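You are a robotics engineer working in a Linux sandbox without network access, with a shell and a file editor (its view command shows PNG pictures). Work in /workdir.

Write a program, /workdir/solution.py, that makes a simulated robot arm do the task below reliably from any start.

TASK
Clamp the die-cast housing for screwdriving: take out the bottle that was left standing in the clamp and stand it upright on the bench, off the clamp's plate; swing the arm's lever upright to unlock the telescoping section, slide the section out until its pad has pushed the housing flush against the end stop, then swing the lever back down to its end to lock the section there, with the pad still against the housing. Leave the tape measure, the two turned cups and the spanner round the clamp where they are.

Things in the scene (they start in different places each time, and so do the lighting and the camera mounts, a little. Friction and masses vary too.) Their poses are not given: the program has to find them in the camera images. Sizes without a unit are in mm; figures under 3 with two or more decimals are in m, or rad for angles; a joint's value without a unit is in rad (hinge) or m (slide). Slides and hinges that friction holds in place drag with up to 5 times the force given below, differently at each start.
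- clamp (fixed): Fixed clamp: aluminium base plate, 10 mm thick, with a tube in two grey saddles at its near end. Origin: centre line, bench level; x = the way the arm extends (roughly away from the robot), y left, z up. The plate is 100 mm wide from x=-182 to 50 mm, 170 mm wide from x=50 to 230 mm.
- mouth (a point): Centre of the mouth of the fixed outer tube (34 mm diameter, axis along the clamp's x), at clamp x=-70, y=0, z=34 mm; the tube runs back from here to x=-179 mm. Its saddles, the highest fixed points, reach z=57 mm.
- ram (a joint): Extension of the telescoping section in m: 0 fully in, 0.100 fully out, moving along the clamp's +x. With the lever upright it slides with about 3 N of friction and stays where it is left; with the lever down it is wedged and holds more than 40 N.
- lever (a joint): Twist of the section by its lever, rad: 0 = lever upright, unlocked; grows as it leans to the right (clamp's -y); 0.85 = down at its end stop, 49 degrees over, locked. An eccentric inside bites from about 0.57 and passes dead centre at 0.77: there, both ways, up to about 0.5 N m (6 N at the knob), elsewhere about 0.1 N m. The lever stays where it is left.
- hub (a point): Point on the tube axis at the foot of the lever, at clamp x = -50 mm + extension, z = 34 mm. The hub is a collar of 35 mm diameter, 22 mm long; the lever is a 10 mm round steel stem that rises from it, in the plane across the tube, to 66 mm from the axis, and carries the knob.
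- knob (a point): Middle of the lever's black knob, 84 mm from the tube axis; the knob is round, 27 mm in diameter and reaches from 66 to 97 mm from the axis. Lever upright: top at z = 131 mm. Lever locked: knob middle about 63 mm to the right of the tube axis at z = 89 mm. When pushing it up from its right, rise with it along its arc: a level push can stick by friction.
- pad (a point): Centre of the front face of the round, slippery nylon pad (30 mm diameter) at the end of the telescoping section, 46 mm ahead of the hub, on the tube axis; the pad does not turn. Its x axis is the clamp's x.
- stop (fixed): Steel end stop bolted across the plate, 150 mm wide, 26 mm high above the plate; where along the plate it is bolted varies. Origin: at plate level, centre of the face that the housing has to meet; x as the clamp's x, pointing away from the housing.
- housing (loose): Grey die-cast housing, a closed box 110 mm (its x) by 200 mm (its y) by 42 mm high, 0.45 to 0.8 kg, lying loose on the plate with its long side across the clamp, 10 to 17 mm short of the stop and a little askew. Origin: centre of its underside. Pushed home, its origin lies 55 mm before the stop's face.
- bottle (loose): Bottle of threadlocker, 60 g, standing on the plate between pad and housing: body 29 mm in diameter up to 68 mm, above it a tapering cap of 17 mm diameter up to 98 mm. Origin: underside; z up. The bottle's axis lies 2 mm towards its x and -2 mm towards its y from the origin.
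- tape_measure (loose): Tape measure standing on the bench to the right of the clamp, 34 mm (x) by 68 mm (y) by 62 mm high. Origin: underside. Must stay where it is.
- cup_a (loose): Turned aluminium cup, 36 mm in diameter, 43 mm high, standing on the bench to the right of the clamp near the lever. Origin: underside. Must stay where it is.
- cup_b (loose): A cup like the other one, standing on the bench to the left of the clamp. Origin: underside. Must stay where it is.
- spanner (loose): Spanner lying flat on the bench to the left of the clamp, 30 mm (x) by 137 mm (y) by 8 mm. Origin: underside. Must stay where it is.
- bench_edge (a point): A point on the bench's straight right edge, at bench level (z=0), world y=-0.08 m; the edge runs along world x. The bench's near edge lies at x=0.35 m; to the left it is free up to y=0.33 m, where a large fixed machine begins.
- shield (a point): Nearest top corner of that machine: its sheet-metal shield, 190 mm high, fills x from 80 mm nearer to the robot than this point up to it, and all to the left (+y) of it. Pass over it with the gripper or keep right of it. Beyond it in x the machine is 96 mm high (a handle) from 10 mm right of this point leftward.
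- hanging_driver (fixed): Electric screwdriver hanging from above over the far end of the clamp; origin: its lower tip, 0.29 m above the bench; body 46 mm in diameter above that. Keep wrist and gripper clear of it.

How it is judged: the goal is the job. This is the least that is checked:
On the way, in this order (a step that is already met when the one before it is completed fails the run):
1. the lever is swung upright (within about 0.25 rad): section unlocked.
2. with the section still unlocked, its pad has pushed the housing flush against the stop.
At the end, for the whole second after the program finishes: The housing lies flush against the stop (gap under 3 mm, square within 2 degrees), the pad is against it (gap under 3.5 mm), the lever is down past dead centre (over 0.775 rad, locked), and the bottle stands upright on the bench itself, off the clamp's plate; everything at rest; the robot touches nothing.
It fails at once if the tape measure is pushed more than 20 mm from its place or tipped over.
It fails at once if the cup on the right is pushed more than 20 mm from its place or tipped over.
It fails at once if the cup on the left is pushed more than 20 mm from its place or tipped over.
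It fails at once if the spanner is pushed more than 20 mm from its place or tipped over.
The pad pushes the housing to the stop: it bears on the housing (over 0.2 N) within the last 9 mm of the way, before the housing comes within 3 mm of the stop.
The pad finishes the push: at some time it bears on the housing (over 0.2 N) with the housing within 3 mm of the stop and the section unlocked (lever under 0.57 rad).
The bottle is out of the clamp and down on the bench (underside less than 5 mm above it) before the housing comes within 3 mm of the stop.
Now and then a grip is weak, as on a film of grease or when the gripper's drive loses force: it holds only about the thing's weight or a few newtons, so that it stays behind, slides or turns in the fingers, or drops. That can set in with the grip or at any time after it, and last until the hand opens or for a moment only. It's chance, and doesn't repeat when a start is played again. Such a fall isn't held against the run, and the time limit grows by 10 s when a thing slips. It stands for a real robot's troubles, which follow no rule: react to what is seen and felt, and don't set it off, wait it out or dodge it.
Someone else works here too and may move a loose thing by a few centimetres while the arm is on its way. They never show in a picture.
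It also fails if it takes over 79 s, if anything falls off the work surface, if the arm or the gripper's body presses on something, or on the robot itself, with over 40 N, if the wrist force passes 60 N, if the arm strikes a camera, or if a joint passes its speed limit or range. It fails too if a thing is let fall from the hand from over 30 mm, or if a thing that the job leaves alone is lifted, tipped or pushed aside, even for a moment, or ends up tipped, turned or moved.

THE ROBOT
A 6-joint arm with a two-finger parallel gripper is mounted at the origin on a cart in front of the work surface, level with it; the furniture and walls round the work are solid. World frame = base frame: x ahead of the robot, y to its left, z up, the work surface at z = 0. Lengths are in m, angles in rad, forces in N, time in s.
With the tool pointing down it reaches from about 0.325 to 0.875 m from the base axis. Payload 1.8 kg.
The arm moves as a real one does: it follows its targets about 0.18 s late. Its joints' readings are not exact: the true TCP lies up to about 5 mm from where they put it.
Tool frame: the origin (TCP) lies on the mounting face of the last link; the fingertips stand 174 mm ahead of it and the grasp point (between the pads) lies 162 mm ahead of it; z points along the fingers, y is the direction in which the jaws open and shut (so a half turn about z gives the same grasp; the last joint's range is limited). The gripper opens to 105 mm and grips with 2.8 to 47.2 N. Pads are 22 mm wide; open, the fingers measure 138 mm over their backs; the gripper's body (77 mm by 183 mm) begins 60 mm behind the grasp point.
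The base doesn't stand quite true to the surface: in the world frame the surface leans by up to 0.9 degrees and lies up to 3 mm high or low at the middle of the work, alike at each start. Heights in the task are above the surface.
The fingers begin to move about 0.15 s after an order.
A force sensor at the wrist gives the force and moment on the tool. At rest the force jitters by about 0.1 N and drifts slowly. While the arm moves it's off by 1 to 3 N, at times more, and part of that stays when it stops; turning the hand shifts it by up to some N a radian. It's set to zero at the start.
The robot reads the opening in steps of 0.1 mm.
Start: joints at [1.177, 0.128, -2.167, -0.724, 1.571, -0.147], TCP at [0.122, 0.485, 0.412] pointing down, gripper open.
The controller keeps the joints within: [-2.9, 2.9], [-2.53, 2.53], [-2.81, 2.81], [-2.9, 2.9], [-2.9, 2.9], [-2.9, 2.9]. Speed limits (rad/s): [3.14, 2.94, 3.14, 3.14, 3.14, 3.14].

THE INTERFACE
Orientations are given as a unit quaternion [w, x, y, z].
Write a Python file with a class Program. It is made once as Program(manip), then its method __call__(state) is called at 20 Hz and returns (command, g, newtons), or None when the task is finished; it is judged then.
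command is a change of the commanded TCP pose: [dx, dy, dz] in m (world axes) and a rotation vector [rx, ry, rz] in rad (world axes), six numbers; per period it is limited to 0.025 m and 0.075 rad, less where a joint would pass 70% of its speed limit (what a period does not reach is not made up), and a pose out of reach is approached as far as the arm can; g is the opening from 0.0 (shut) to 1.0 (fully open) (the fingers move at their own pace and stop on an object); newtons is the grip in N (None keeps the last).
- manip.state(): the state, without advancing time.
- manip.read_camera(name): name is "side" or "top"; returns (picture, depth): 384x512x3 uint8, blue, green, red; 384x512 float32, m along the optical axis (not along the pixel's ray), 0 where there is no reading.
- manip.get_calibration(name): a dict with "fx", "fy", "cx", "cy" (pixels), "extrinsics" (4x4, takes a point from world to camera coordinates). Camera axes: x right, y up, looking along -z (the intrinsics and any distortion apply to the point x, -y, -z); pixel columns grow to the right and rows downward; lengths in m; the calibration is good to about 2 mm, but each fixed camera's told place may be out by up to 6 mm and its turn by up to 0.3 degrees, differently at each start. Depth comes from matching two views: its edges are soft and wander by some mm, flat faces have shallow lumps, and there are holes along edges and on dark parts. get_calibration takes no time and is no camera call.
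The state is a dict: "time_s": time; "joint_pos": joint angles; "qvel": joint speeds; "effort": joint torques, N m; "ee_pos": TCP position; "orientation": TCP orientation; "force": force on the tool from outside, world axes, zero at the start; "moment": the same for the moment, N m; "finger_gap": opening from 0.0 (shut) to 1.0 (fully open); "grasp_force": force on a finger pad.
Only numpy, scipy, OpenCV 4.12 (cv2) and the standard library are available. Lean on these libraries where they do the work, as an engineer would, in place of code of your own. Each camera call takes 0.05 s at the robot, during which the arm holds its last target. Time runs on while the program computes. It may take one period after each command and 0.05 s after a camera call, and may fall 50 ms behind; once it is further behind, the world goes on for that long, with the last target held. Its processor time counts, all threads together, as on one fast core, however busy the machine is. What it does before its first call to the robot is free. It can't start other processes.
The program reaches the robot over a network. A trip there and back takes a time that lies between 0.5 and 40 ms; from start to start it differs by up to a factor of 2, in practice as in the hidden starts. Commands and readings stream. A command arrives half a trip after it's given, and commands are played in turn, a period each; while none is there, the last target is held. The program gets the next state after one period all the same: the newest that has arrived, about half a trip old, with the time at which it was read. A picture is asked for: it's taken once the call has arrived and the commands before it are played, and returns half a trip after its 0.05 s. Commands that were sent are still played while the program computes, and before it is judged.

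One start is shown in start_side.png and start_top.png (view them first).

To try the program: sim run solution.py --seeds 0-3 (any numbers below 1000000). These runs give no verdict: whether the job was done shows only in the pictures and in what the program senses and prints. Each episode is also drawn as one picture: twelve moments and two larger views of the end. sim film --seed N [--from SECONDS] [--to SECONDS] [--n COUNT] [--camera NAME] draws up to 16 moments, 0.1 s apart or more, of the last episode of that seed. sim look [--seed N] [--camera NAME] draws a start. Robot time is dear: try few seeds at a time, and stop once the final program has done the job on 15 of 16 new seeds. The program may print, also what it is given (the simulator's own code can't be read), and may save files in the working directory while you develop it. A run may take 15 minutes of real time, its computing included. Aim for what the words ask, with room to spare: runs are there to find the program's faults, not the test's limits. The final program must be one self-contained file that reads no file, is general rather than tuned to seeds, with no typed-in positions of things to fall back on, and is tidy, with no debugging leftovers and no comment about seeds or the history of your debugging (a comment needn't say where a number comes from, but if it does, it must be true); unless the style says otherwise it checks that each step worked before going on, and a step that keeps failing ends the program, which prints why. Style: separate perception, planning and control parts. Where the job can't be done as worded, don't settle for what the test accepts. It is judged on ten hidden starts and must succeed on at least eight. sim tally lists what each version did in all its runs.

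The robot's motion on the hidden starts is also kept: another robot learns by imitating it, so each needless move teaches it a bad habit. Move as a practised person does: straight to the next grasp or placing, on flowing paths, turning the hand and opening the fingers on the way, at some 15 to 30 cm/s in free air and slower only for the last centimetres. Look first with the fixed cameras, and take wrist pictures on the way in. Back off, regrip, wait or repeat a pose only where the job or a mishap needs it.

View /workdir/start_side.png

View /workdir/start_top.png

```bash
cd /workdir; ls -la; sim --help; sim run --help; nproc; python3 -V
```

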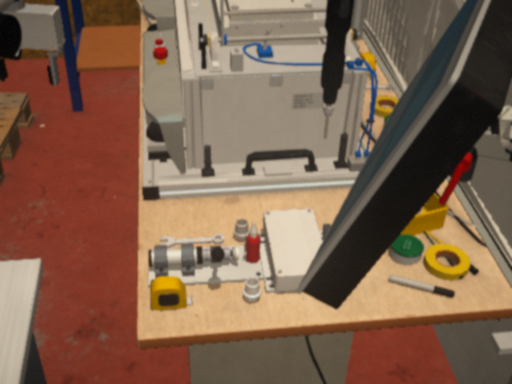

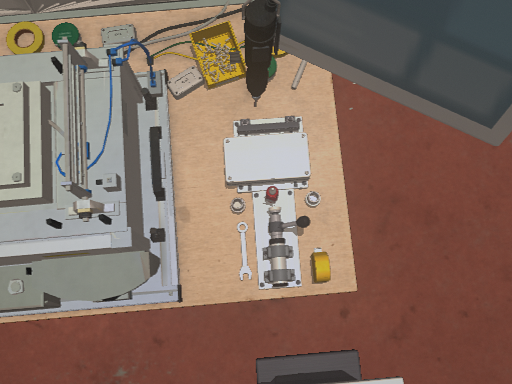

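```text
total 532
drwxr-xr-x  3 agent agent   4096 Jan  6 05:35 .
drwxr-xr-x 23 root  root    4096 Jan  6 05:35 ..
drwxr-xr-x  2 agent agent   4096 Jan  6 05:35 pics
-rw-r--r--  1 agent agent 268180 Jan  1  1970 start_side.png
-rw-r--r--  1 agent agent 260915 Jan  1  1970 start_top.png
usage: sim [-h] {run,look,film,tally} ...

positional arguments:
  {run,look,film,tally}

options:
  -h, --help            show this help message and exit
usage: sim run [-h] [--seeds SEEDS] [--film] program

positional arguments:
  program

options:
  -h, --help     show this help message and exit
  --seeds SEEDS
  --film
4
Python 3.13.15
```

```bash
cd /workdir; mkdir -p data; cat > probe.py <<'E'
import numpy as np, pickle, glob, time
class Program:
    def __init__(s,m): s.m=m
    def __call__(s,st):
        d={'st':st}
        for n in('top','side'):
            d[n]=[s.m.read_camera(n) for i in range(3)]; d[n+'c']=s.m.get_calibration(n)
        f='data/p%d.pkl'%time.time_ns()
        pickle.dump(d,open(f,'wb')); print(f,st,d['topc'],d['sidec'])
        return None
E
time sim run probe.py --seeds 0-1; ls data pics; sim look --help; sim film --help
```

```text
seed 0: ran (1.65 s)
  peaks (forces smoothed over 0.04 s; joint_speed as a share of its limit): {'wrist_N': 0.01, 'joint_speed': 0.0}
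  printed:
    data/p1799214376256597690.pkl {'time_s': 0.0, 'joint_pos': array([ 1.17730282,  0.12879647, -2.16789664, -0.72374096,  1.57080685,
           -0.14670399]), 'qvel': array([ 6.01513620e-04, -5.28488300e-04, -9.42467145e-04, -8.14846213e-04,
           -8.76338611e-04, -7.97571220e-05]), 'effort': array([-1.12882662e-01, -1.64914724e+01,  1.93497245e+01, -3.29741982e+00,
           -1.27690672e-02,  2.16694572e-03]), 'ee_pos': array([0.12205782, 0.48466786, 0.41158545]), 'orientation': array([ 5.26610792e-04,  7.88761873e-01,  6.14697931e-01, -9.40531132e-04]), 'force': array([0., 0., 0.]), 'moment': array([-3.60222632e-05, -5.06844752e-04,  3.06595662e-04]), 'grasp_force': 0.0, 'finger_gap': 1.0004555808656037} {'fx': 619.7855332746643, 'fy': 619.7855332746643, 'cx': 256.2284461121662, 'cy': 185.43515822873698, 'extrinsics': array([[ 0.00260582, -0.99998722,  0.00433344,  0.15752565],
           [ 0.98364945,  0.00334354,  0.1800627 , -0.61201855],
           [-0.18007489,  0.00379337,  0.98364559, -1.38551712],
           [ 0.        ,  0.        ,  0.        ,  1.        ]])} {'fx': 668.8555866540019, 'fy': 668.8555866540019, 'cx': 247.54892423292472, 'cy': 187.01382564586316, 'extrinsics': array([[ 0.98508269, -0.17016438, -0.02561585, -0.533451  ],
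           [ 0.12120779,  0.58045837,  0.80521845, -0.29254407],
           [-0.12215056, -0.7963116 ,  0.59242474, -1.2377166 ],
           [ 0.        ,  0.        ,  0.        ,  1.        ]])}
seed 1: ran (1.68 s)
  peaks (forces smoothed over 0.04 s; joint_speed as a share of its limit): {'wrist_N': 0.01, 'joint_speed': 0.0}
  printed:
    data/p1799214376164631806.pkl {'time_s': 0.0, 'joint_pos': array([ 1.17730459,  0.12879809, -2.16789911, -0.72374272,  1.57080735,
           -0.1466993 ]), 'qvel': array([-0.00035215,  0.00014378, -0.00073907, -0.00029828,  0.00177741,
            0.00112355]), 'effort': array([-1.11670849e-01, -1.64988002e+01,  1.93524903e+01, -3.29658994e+00,
           -6.59394189e-03,  5.13555421e-03]), 'ee_pos': array([0.12205681, 0.48466777, 0.41158391]), 'orientation': array([ 5.26970095e-04,  7.88762767e-01,  6.14696782e-01, -9.41665836e-04]), 'force': array([0., 0., 0.]), 'moment': array([0.00587462, 0.00391619, 0.00221362]), 'grasp_force': 0.0, 'finger_gap': 1.0004555808656037} {'fx': 619.7855332746643, 'fy': 619.7855332746643, 'cx': 256.2284461121662, 'cy': 185.43515822873698, 'extrinsics': array([[-0.01903727, -0.99980248,  0.00570801,  0.15241519],
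           [ 0.98759076, -0.01791398,  0.15602427, -0.57375387],
           [-0.1558912 ,  0.00860746,  0.98773673, -1.39639079],
           [ 0.        ,  0.        ,  0.        ,  1.        ]])} {'fx': 668.8555866540019, 'fy': 668.8555866540019, 'cx': 247.54892423292472, 'cy': 187.01382564586316, 'extrinsics': array([[ 0.98849601, -0.15046673, -0.01534308, -0.54322609],
           [ 0.10494117,  0.60926702,  0.78599049, -0.26446238],
           [-0.10891738, -0.77855858,  0.61804817, -1.25992568],
           [ 0.        ,  0.        ,  0.        ,  1.        ]])}
2 run
data:
p1799214376164631806.pkl
p1799214376256597690.pkl

pics:
usage: sim look [-h] [--seed SEED] [--camera CAMERA]

options:
  -h, --help       show this help message and exit
  --seed SEED
  --camera CAMERA
usage: sim film [-h] [--seed SEED] [--from START] [--to STOP] [--n N]
                [--camera CAMERA]

options:
  -h, --help       show this help message and exit
  --seed SEED
  --from START
  --to STOP
  --n N
  --camera CAMERA

real	0m9.188s
user	0m0.031s
sys	0m0.008s
```

```bash
cd /workdir; rm data/*; sim run probe.py --seeds 0-11 > probe.log; python3 - <<'E'
import re,os
t=open('probe.log').read()
for s,f in re.findall(r'seed (\d+):.*?(data/p\d+\.pkl)',t,re.S): os.rename(f,f'data/s{s}.pkl')
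E
ls data pics .; tail -3 probe.log
cat > v.py <<'E'
import pickle,cv2,numpy as np
T=[];S=[]
for s in range(12):
    d=pickle.load(open(f'data/s{s}.pkl','rb'))
    T.append(cv2.resize(d['top'][0][0][70:320,160:380],None,fx=2,fy=2,interpolation=cv2.INTER_CUBIC))
    S.append(cv2.resize(d['side'][0][0][170:350,110:400],None,fx=2,fy=2,interpolation=cv2.INTER_CUBIC))
cv2.imwrite('t.png',np.vstack([np.hstack(T[i:i+4]) for i in (0,4,8)]))
cv2.imwrite('s.png',np.vstack([np.hstack(S[i:i+3]) for i in (0,3,6,9)]))
E
python3 v.py
```

View /workdir/t.png

View /workdir/s.png

```text
.:
data
pics
probe.log
probe.py
start_side.png
start_top.png

data:
s0.pkl
s1.pkl
s10.pkl
s11.pkl
s2.pkl
s3.pkl
s4.pkl
s5.pkl
s6.pkl
s7.pkl
s8.pkl
s9.pkl

pics:
           [-0.11958975, -0.80806218,  0.57683083, -1.23894987],
           [ 0.        ,  0.        ,  0.        ,  1.        ]])}
12 run
```

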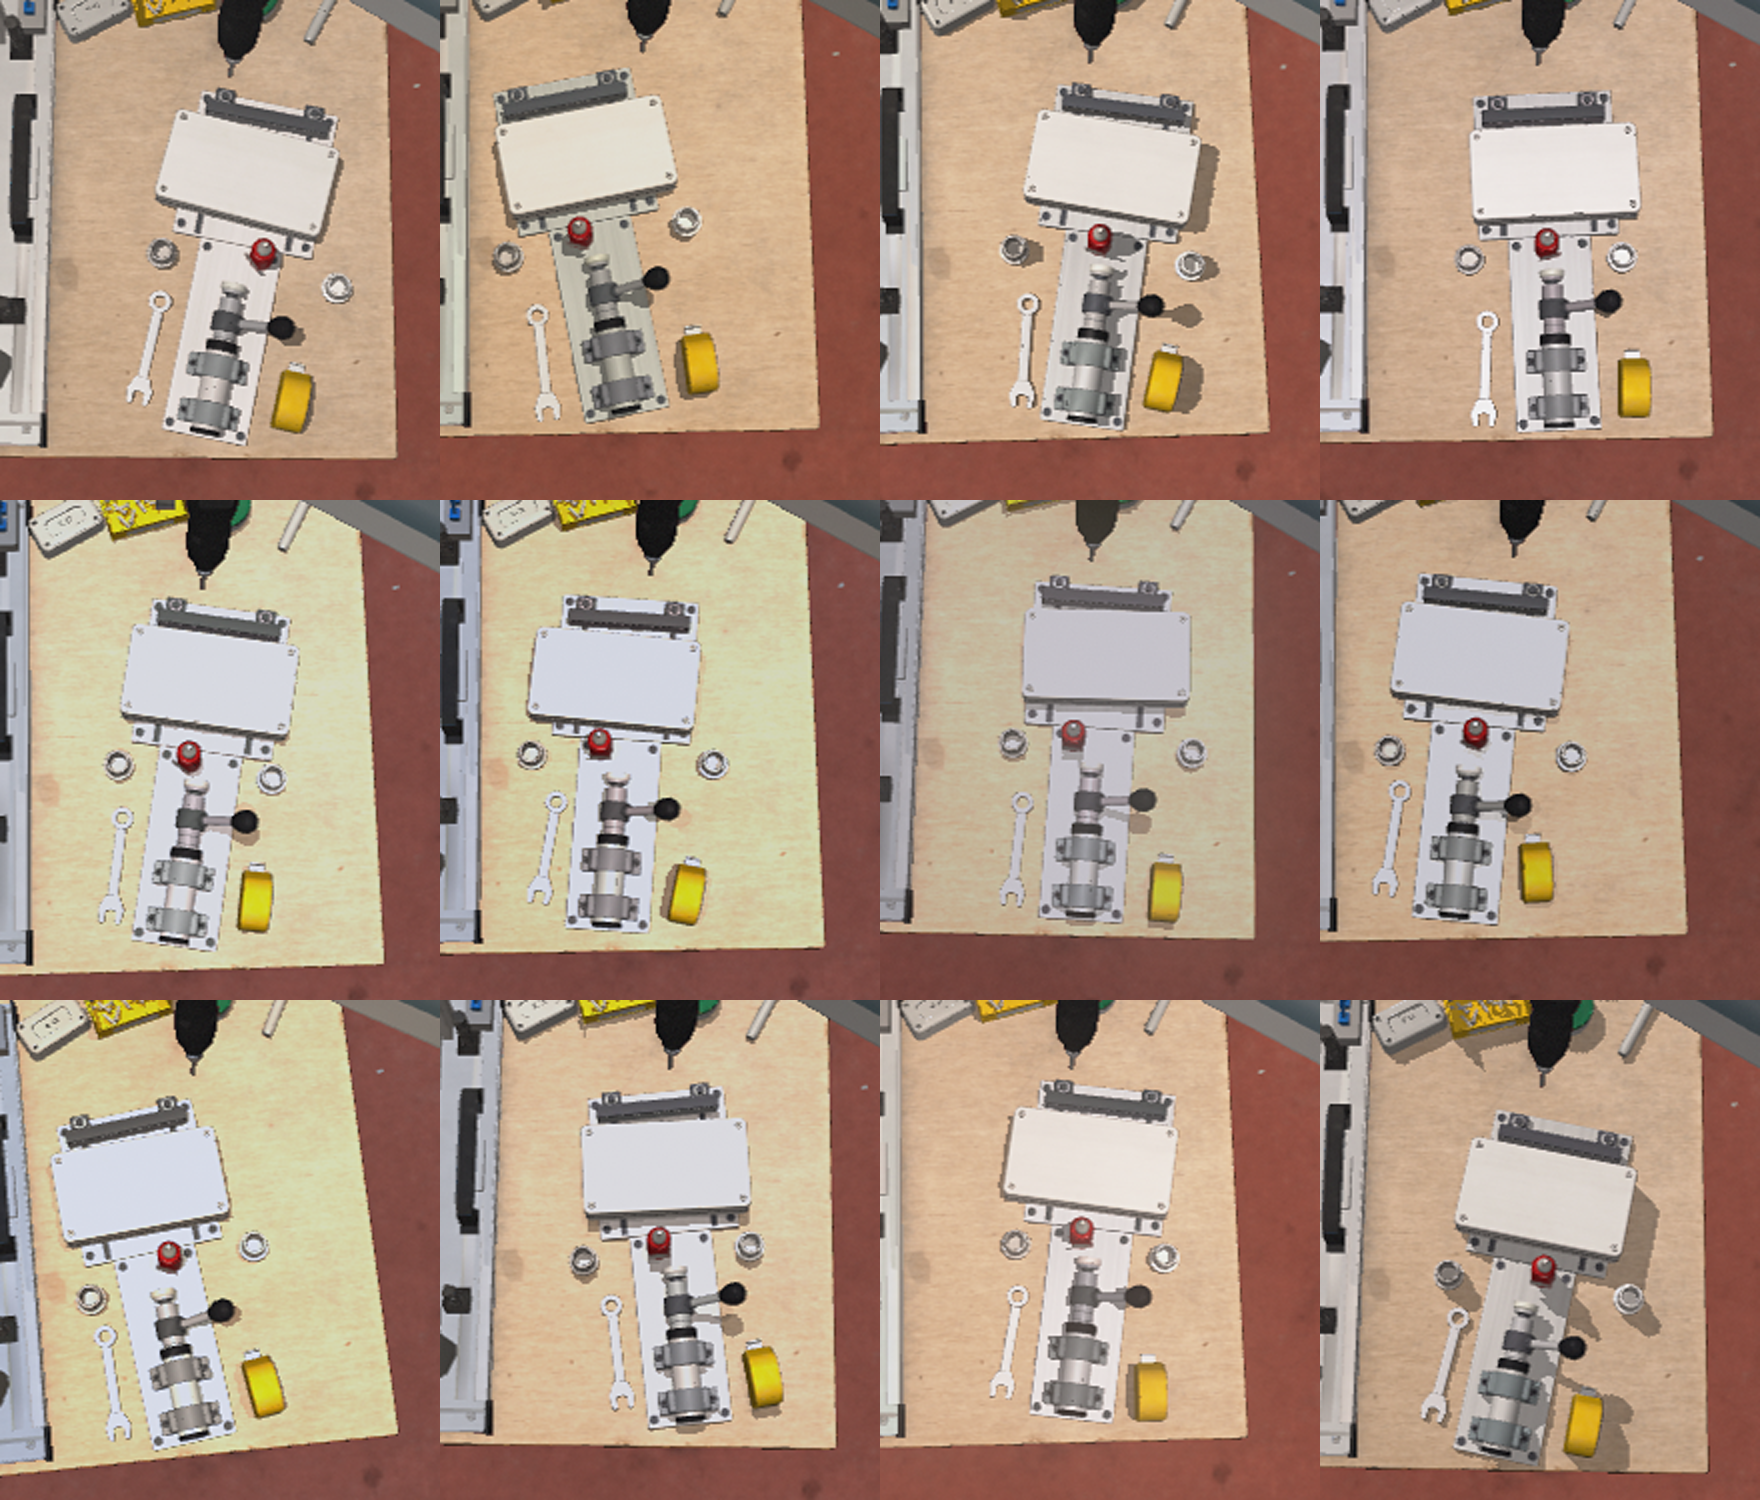

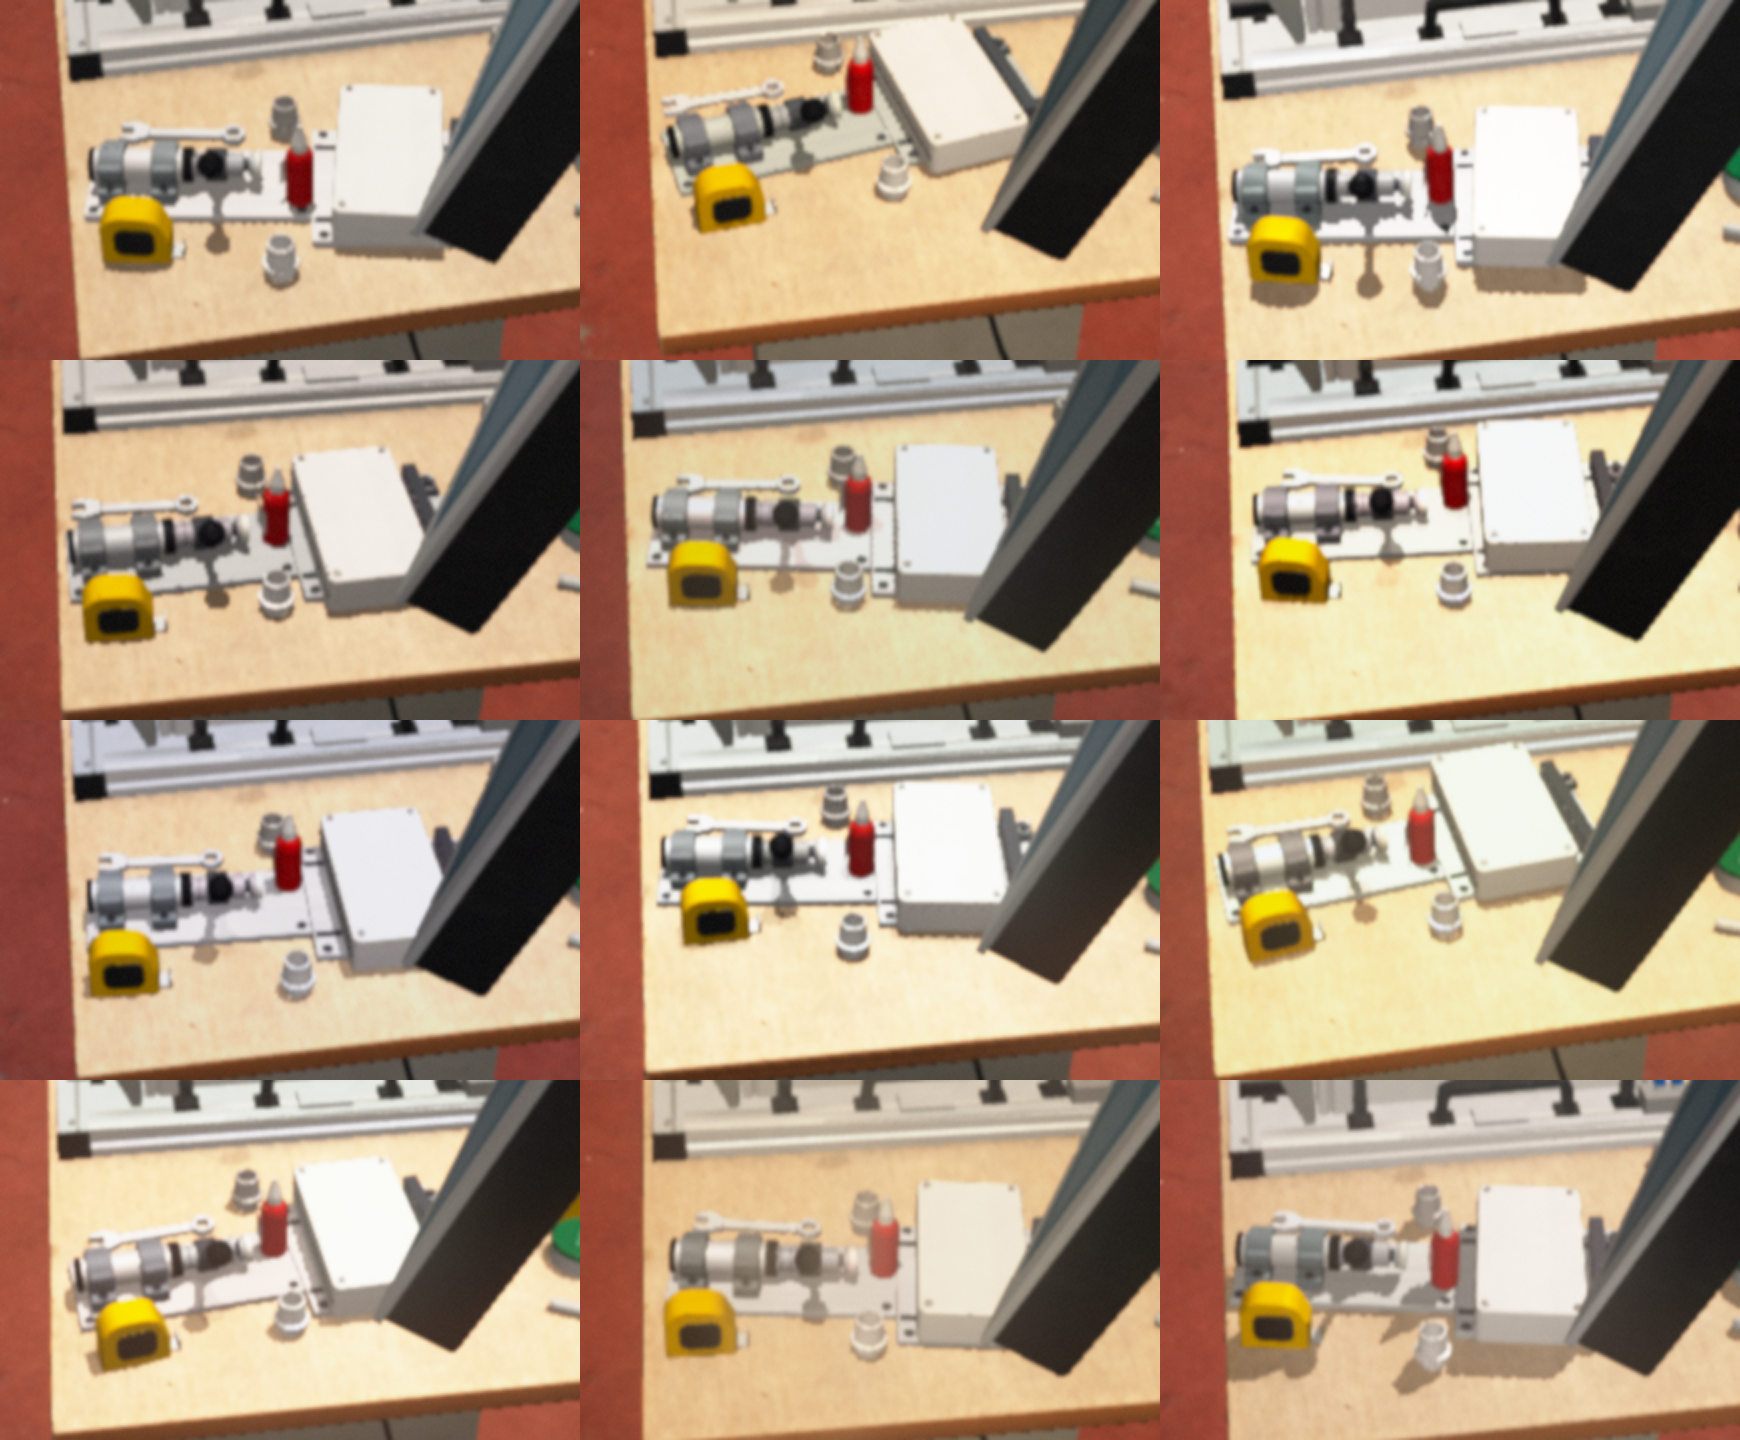

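```bash
cd /workdir; cat > v2.py <<'E'
import pickle,cv2,numpy as np
def cloud(dep,c):
    v,u=np.mgrid[:384,:512]
    P=np.stack([(u-c['cx'])/c['fx']*dep,-(v-c['cy'])/c['fy']*dep,-dep],-1)
    E=c['extrinsics'];return (P-E[:3,3])@E[:3,:3]
rows=[]
for s in range(12):
    d=pickle.load(open(f'data/s{s}.pkl','rb'));row=[]
    for n,(a,b,c_,e) in(('top',(70,320,160,380)),('side',(130,380,110,380))):
        im,dep=d[n][0];P=cloud(dep,d[n+'c'])
        m=(dep>0)&(P[...,0]>.36)&(P[...,0]<.95)&(P[...,1]>-.07)&(P[...,1]<.31)&(abs(P[...,2])<.025)
        Q=P[m];w=np.ones(len(Q),bool)
        for th in(.008,.005,.004,.003):
            A=np.c_[Q[:,:2]-[.6,.12],np.ones(len(Q))];k=np.linalg.lstsq(A[w],Q[w,2],rcond=None)[0];r=Q[:,2]-A@k;w=abs(r)<th
        E=d[n+'c']['extrinsics']
        df=(dep-d[n][1][1])[m&(d[n][1][1]>0)]
        print(s,n,np.round(k*1000,1),round(r[w].std()*1000,2),w.mean().round(2),'tn',np.median(abs(df))*1480,np.round(-E[:3,3]@E[:3,:3],3),list(d[n+'c']))
        h=P[...,2]-((P[...,:2]-[.6,.12])@k[:2]+k[2])
        H=cv2.applyColorMap(np.clip((h+.01)/.125*255,0,255).astype('u1'),cv2.COLORMAP_TURBO);H[dep==0]=0
        row.append(cv2.resize(H[a:b,c_:e],None,fx=3,fy=3,interpolation=0))
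    rows.append(np.hstack(row))
cv2.imwrite('t.png',np.vstack(rows[:2]))
E
python3 v2.py
```

View /workdir/t.png

```text
0 top [-8.4  0.6  0.1] 1.7 0.39 tn 5.772252 [0.352 0.165 1.472] ['fx', 'fy', 'cx', 'cy', 'extrinsics']
0 side [-12.5   4.7   3.2] 1.65 0.46 tn 5.392928 [ 0.41  -0.907  0.955] ['fx', 'fy', 'cx', 'cy', 'extrinsics']
1 top [-5.3 17.7  3.2] 1.69 0.39 tn 5.3922224 [0.352 0.154 1.468] ['fx', 'fy', 'cx', 'cy', 'extrinsics']
1 side [-4.7 18.2 -1.7] 1.64 0.48 tn 5.226643 [ 0.428 -0.902  0.978] ['fx', 'fy', 'cx', 'cy', 'extrinsics']
2 top [-3.2  0.5  6. ] 1.68 0.4 tn 5.615847 [0.338 0.147 1.497] ['fx', 'fy', 'cx', 'cy', 'extrinsics']
2 side [-6.6  9.2  2.7] 1.66 0.45 tn 5.3217387 [ 0.433 -0.907  0.973] ['fx', 'fy', 'cx', 'cy', 'extrinsics']
3 top [-10.3  -7.6  -2. ] 1.69 0.39 tn 5.789013 [0.354 0.146 1.492] ['fx', 'fy', 'cx', 'cy', 'extrinsics']
3 side [-5.5 -6.  -3.6] 1.63 0.43 tn 5.685272 [ 0.409 -0.909  0.97 ] ['fx', 'fy', 'cx', 'cy', 'extrinsics']
4 top [ -7.3   4.6 -13.2] 1.69 0.35 tn 5.4541492 [0.354 0.152 1.465] ['fx', 'fy', 'cx', 'cy', 'extrinsics']
4 side [-8.5  8.9  1.5] 1.67 0.43 tn 5.263164 [ 0.417 -0.9    0.979] ['fx', 'fy', 'cx', 'cy', 'extrinsics']
5 top [-4.1  7.6 -6.5] 1.69 0.37 tn 5.8688474 [0.329 0.153 1.495] ['fx', 'fy', 'cx', 'cy', 'extrinsics']
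5 side [-2.7 30.4  5.4] 1.65 0.48 tn 5.086999 [ 0.438 -0.912  0.964] ['fx', 'fy', 'cx', 'cy', 'extrinsics']
6 top [-3.6 -0.3  1.3] 1.68 0.38 tn 5.640106 [0.336 0.134 1.496] ['fx', 'fy', 'cx', 'cy', 'extrinsics']
6 side [-4.4  2.8  4.5] 1.65 0.47 tn 5.4608536 [ 0.413 -0.912  0.979] ['fx', 'fy', 'cx', 'cy', 'extrinsics']
7 top [-2.9  7.3  2.3] 1.69 0.39 tn 5.6722164 [0.353 0.163 1.465] ['fx', 'fy', 'cx', 'cy', 'extrinsics']
7 side [-4.8 24.7  3.7] 1.66 0.45 tn 5.5922937 [ 0.412 -0.926  0.949] ['fx', 'fy', 'cx', 'cy', 'extrinsics']
8 top [-6.1  7.7  8.6] 1.69 0.4 tn 5.666659 [0.327 0.159 1.487] ['fx', 'fy', 'cx', 'cy', 'extrinsics']
8 side [-4.9  8.1  5.3] 1.63 0.5 tn 5.062475 [ 0.438 -0.898  0.972] ['fx', 'fy', 'cx', 'cy', 'extrinsics']
9 top [-7.  -2.6 -6. ] 1.68 0.37 tn 5.871141 [0.326 0.148 1.492] ['fx', 'fy', 'cx', 'cy', 'extrinsics']
9 side [-7.8 22.6 -1.9] 1.64 0.44 tn 5.2839828 [ 0.429 -0.926  0.962] ['fx', 'fy', 'cx', 'cy', 'extrinsics']
10 top [-6.1  7.1 -5.8] 1.68 0.36 tn 5.847411 [0.341 0.149 1.498] ['fx', 'fy', 'cx', 'cy', 'extrinsics']
10 side [-3.   7.3  3. ] 1.66 0.44 tn 5.176449 [ 0.424 -0.886  0.955] ['fx', 'fy', 'cx', 'cy', 'extrinsics']
11 top [-7.6 -2.8  6.4] 1.68 0.43 tn 5.354643 [0.329 0.151 1.466] ['fx', 'fy', 'cx', 'cy', 'extrinsics']
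11 side [-10.4   8.8   6.4] 1.65 0.48 tn 5.389576 [ 0.415 -0.909  0.96 ] ['fx', 'fy', 'cx', 'cy', 'extrinsics']
```

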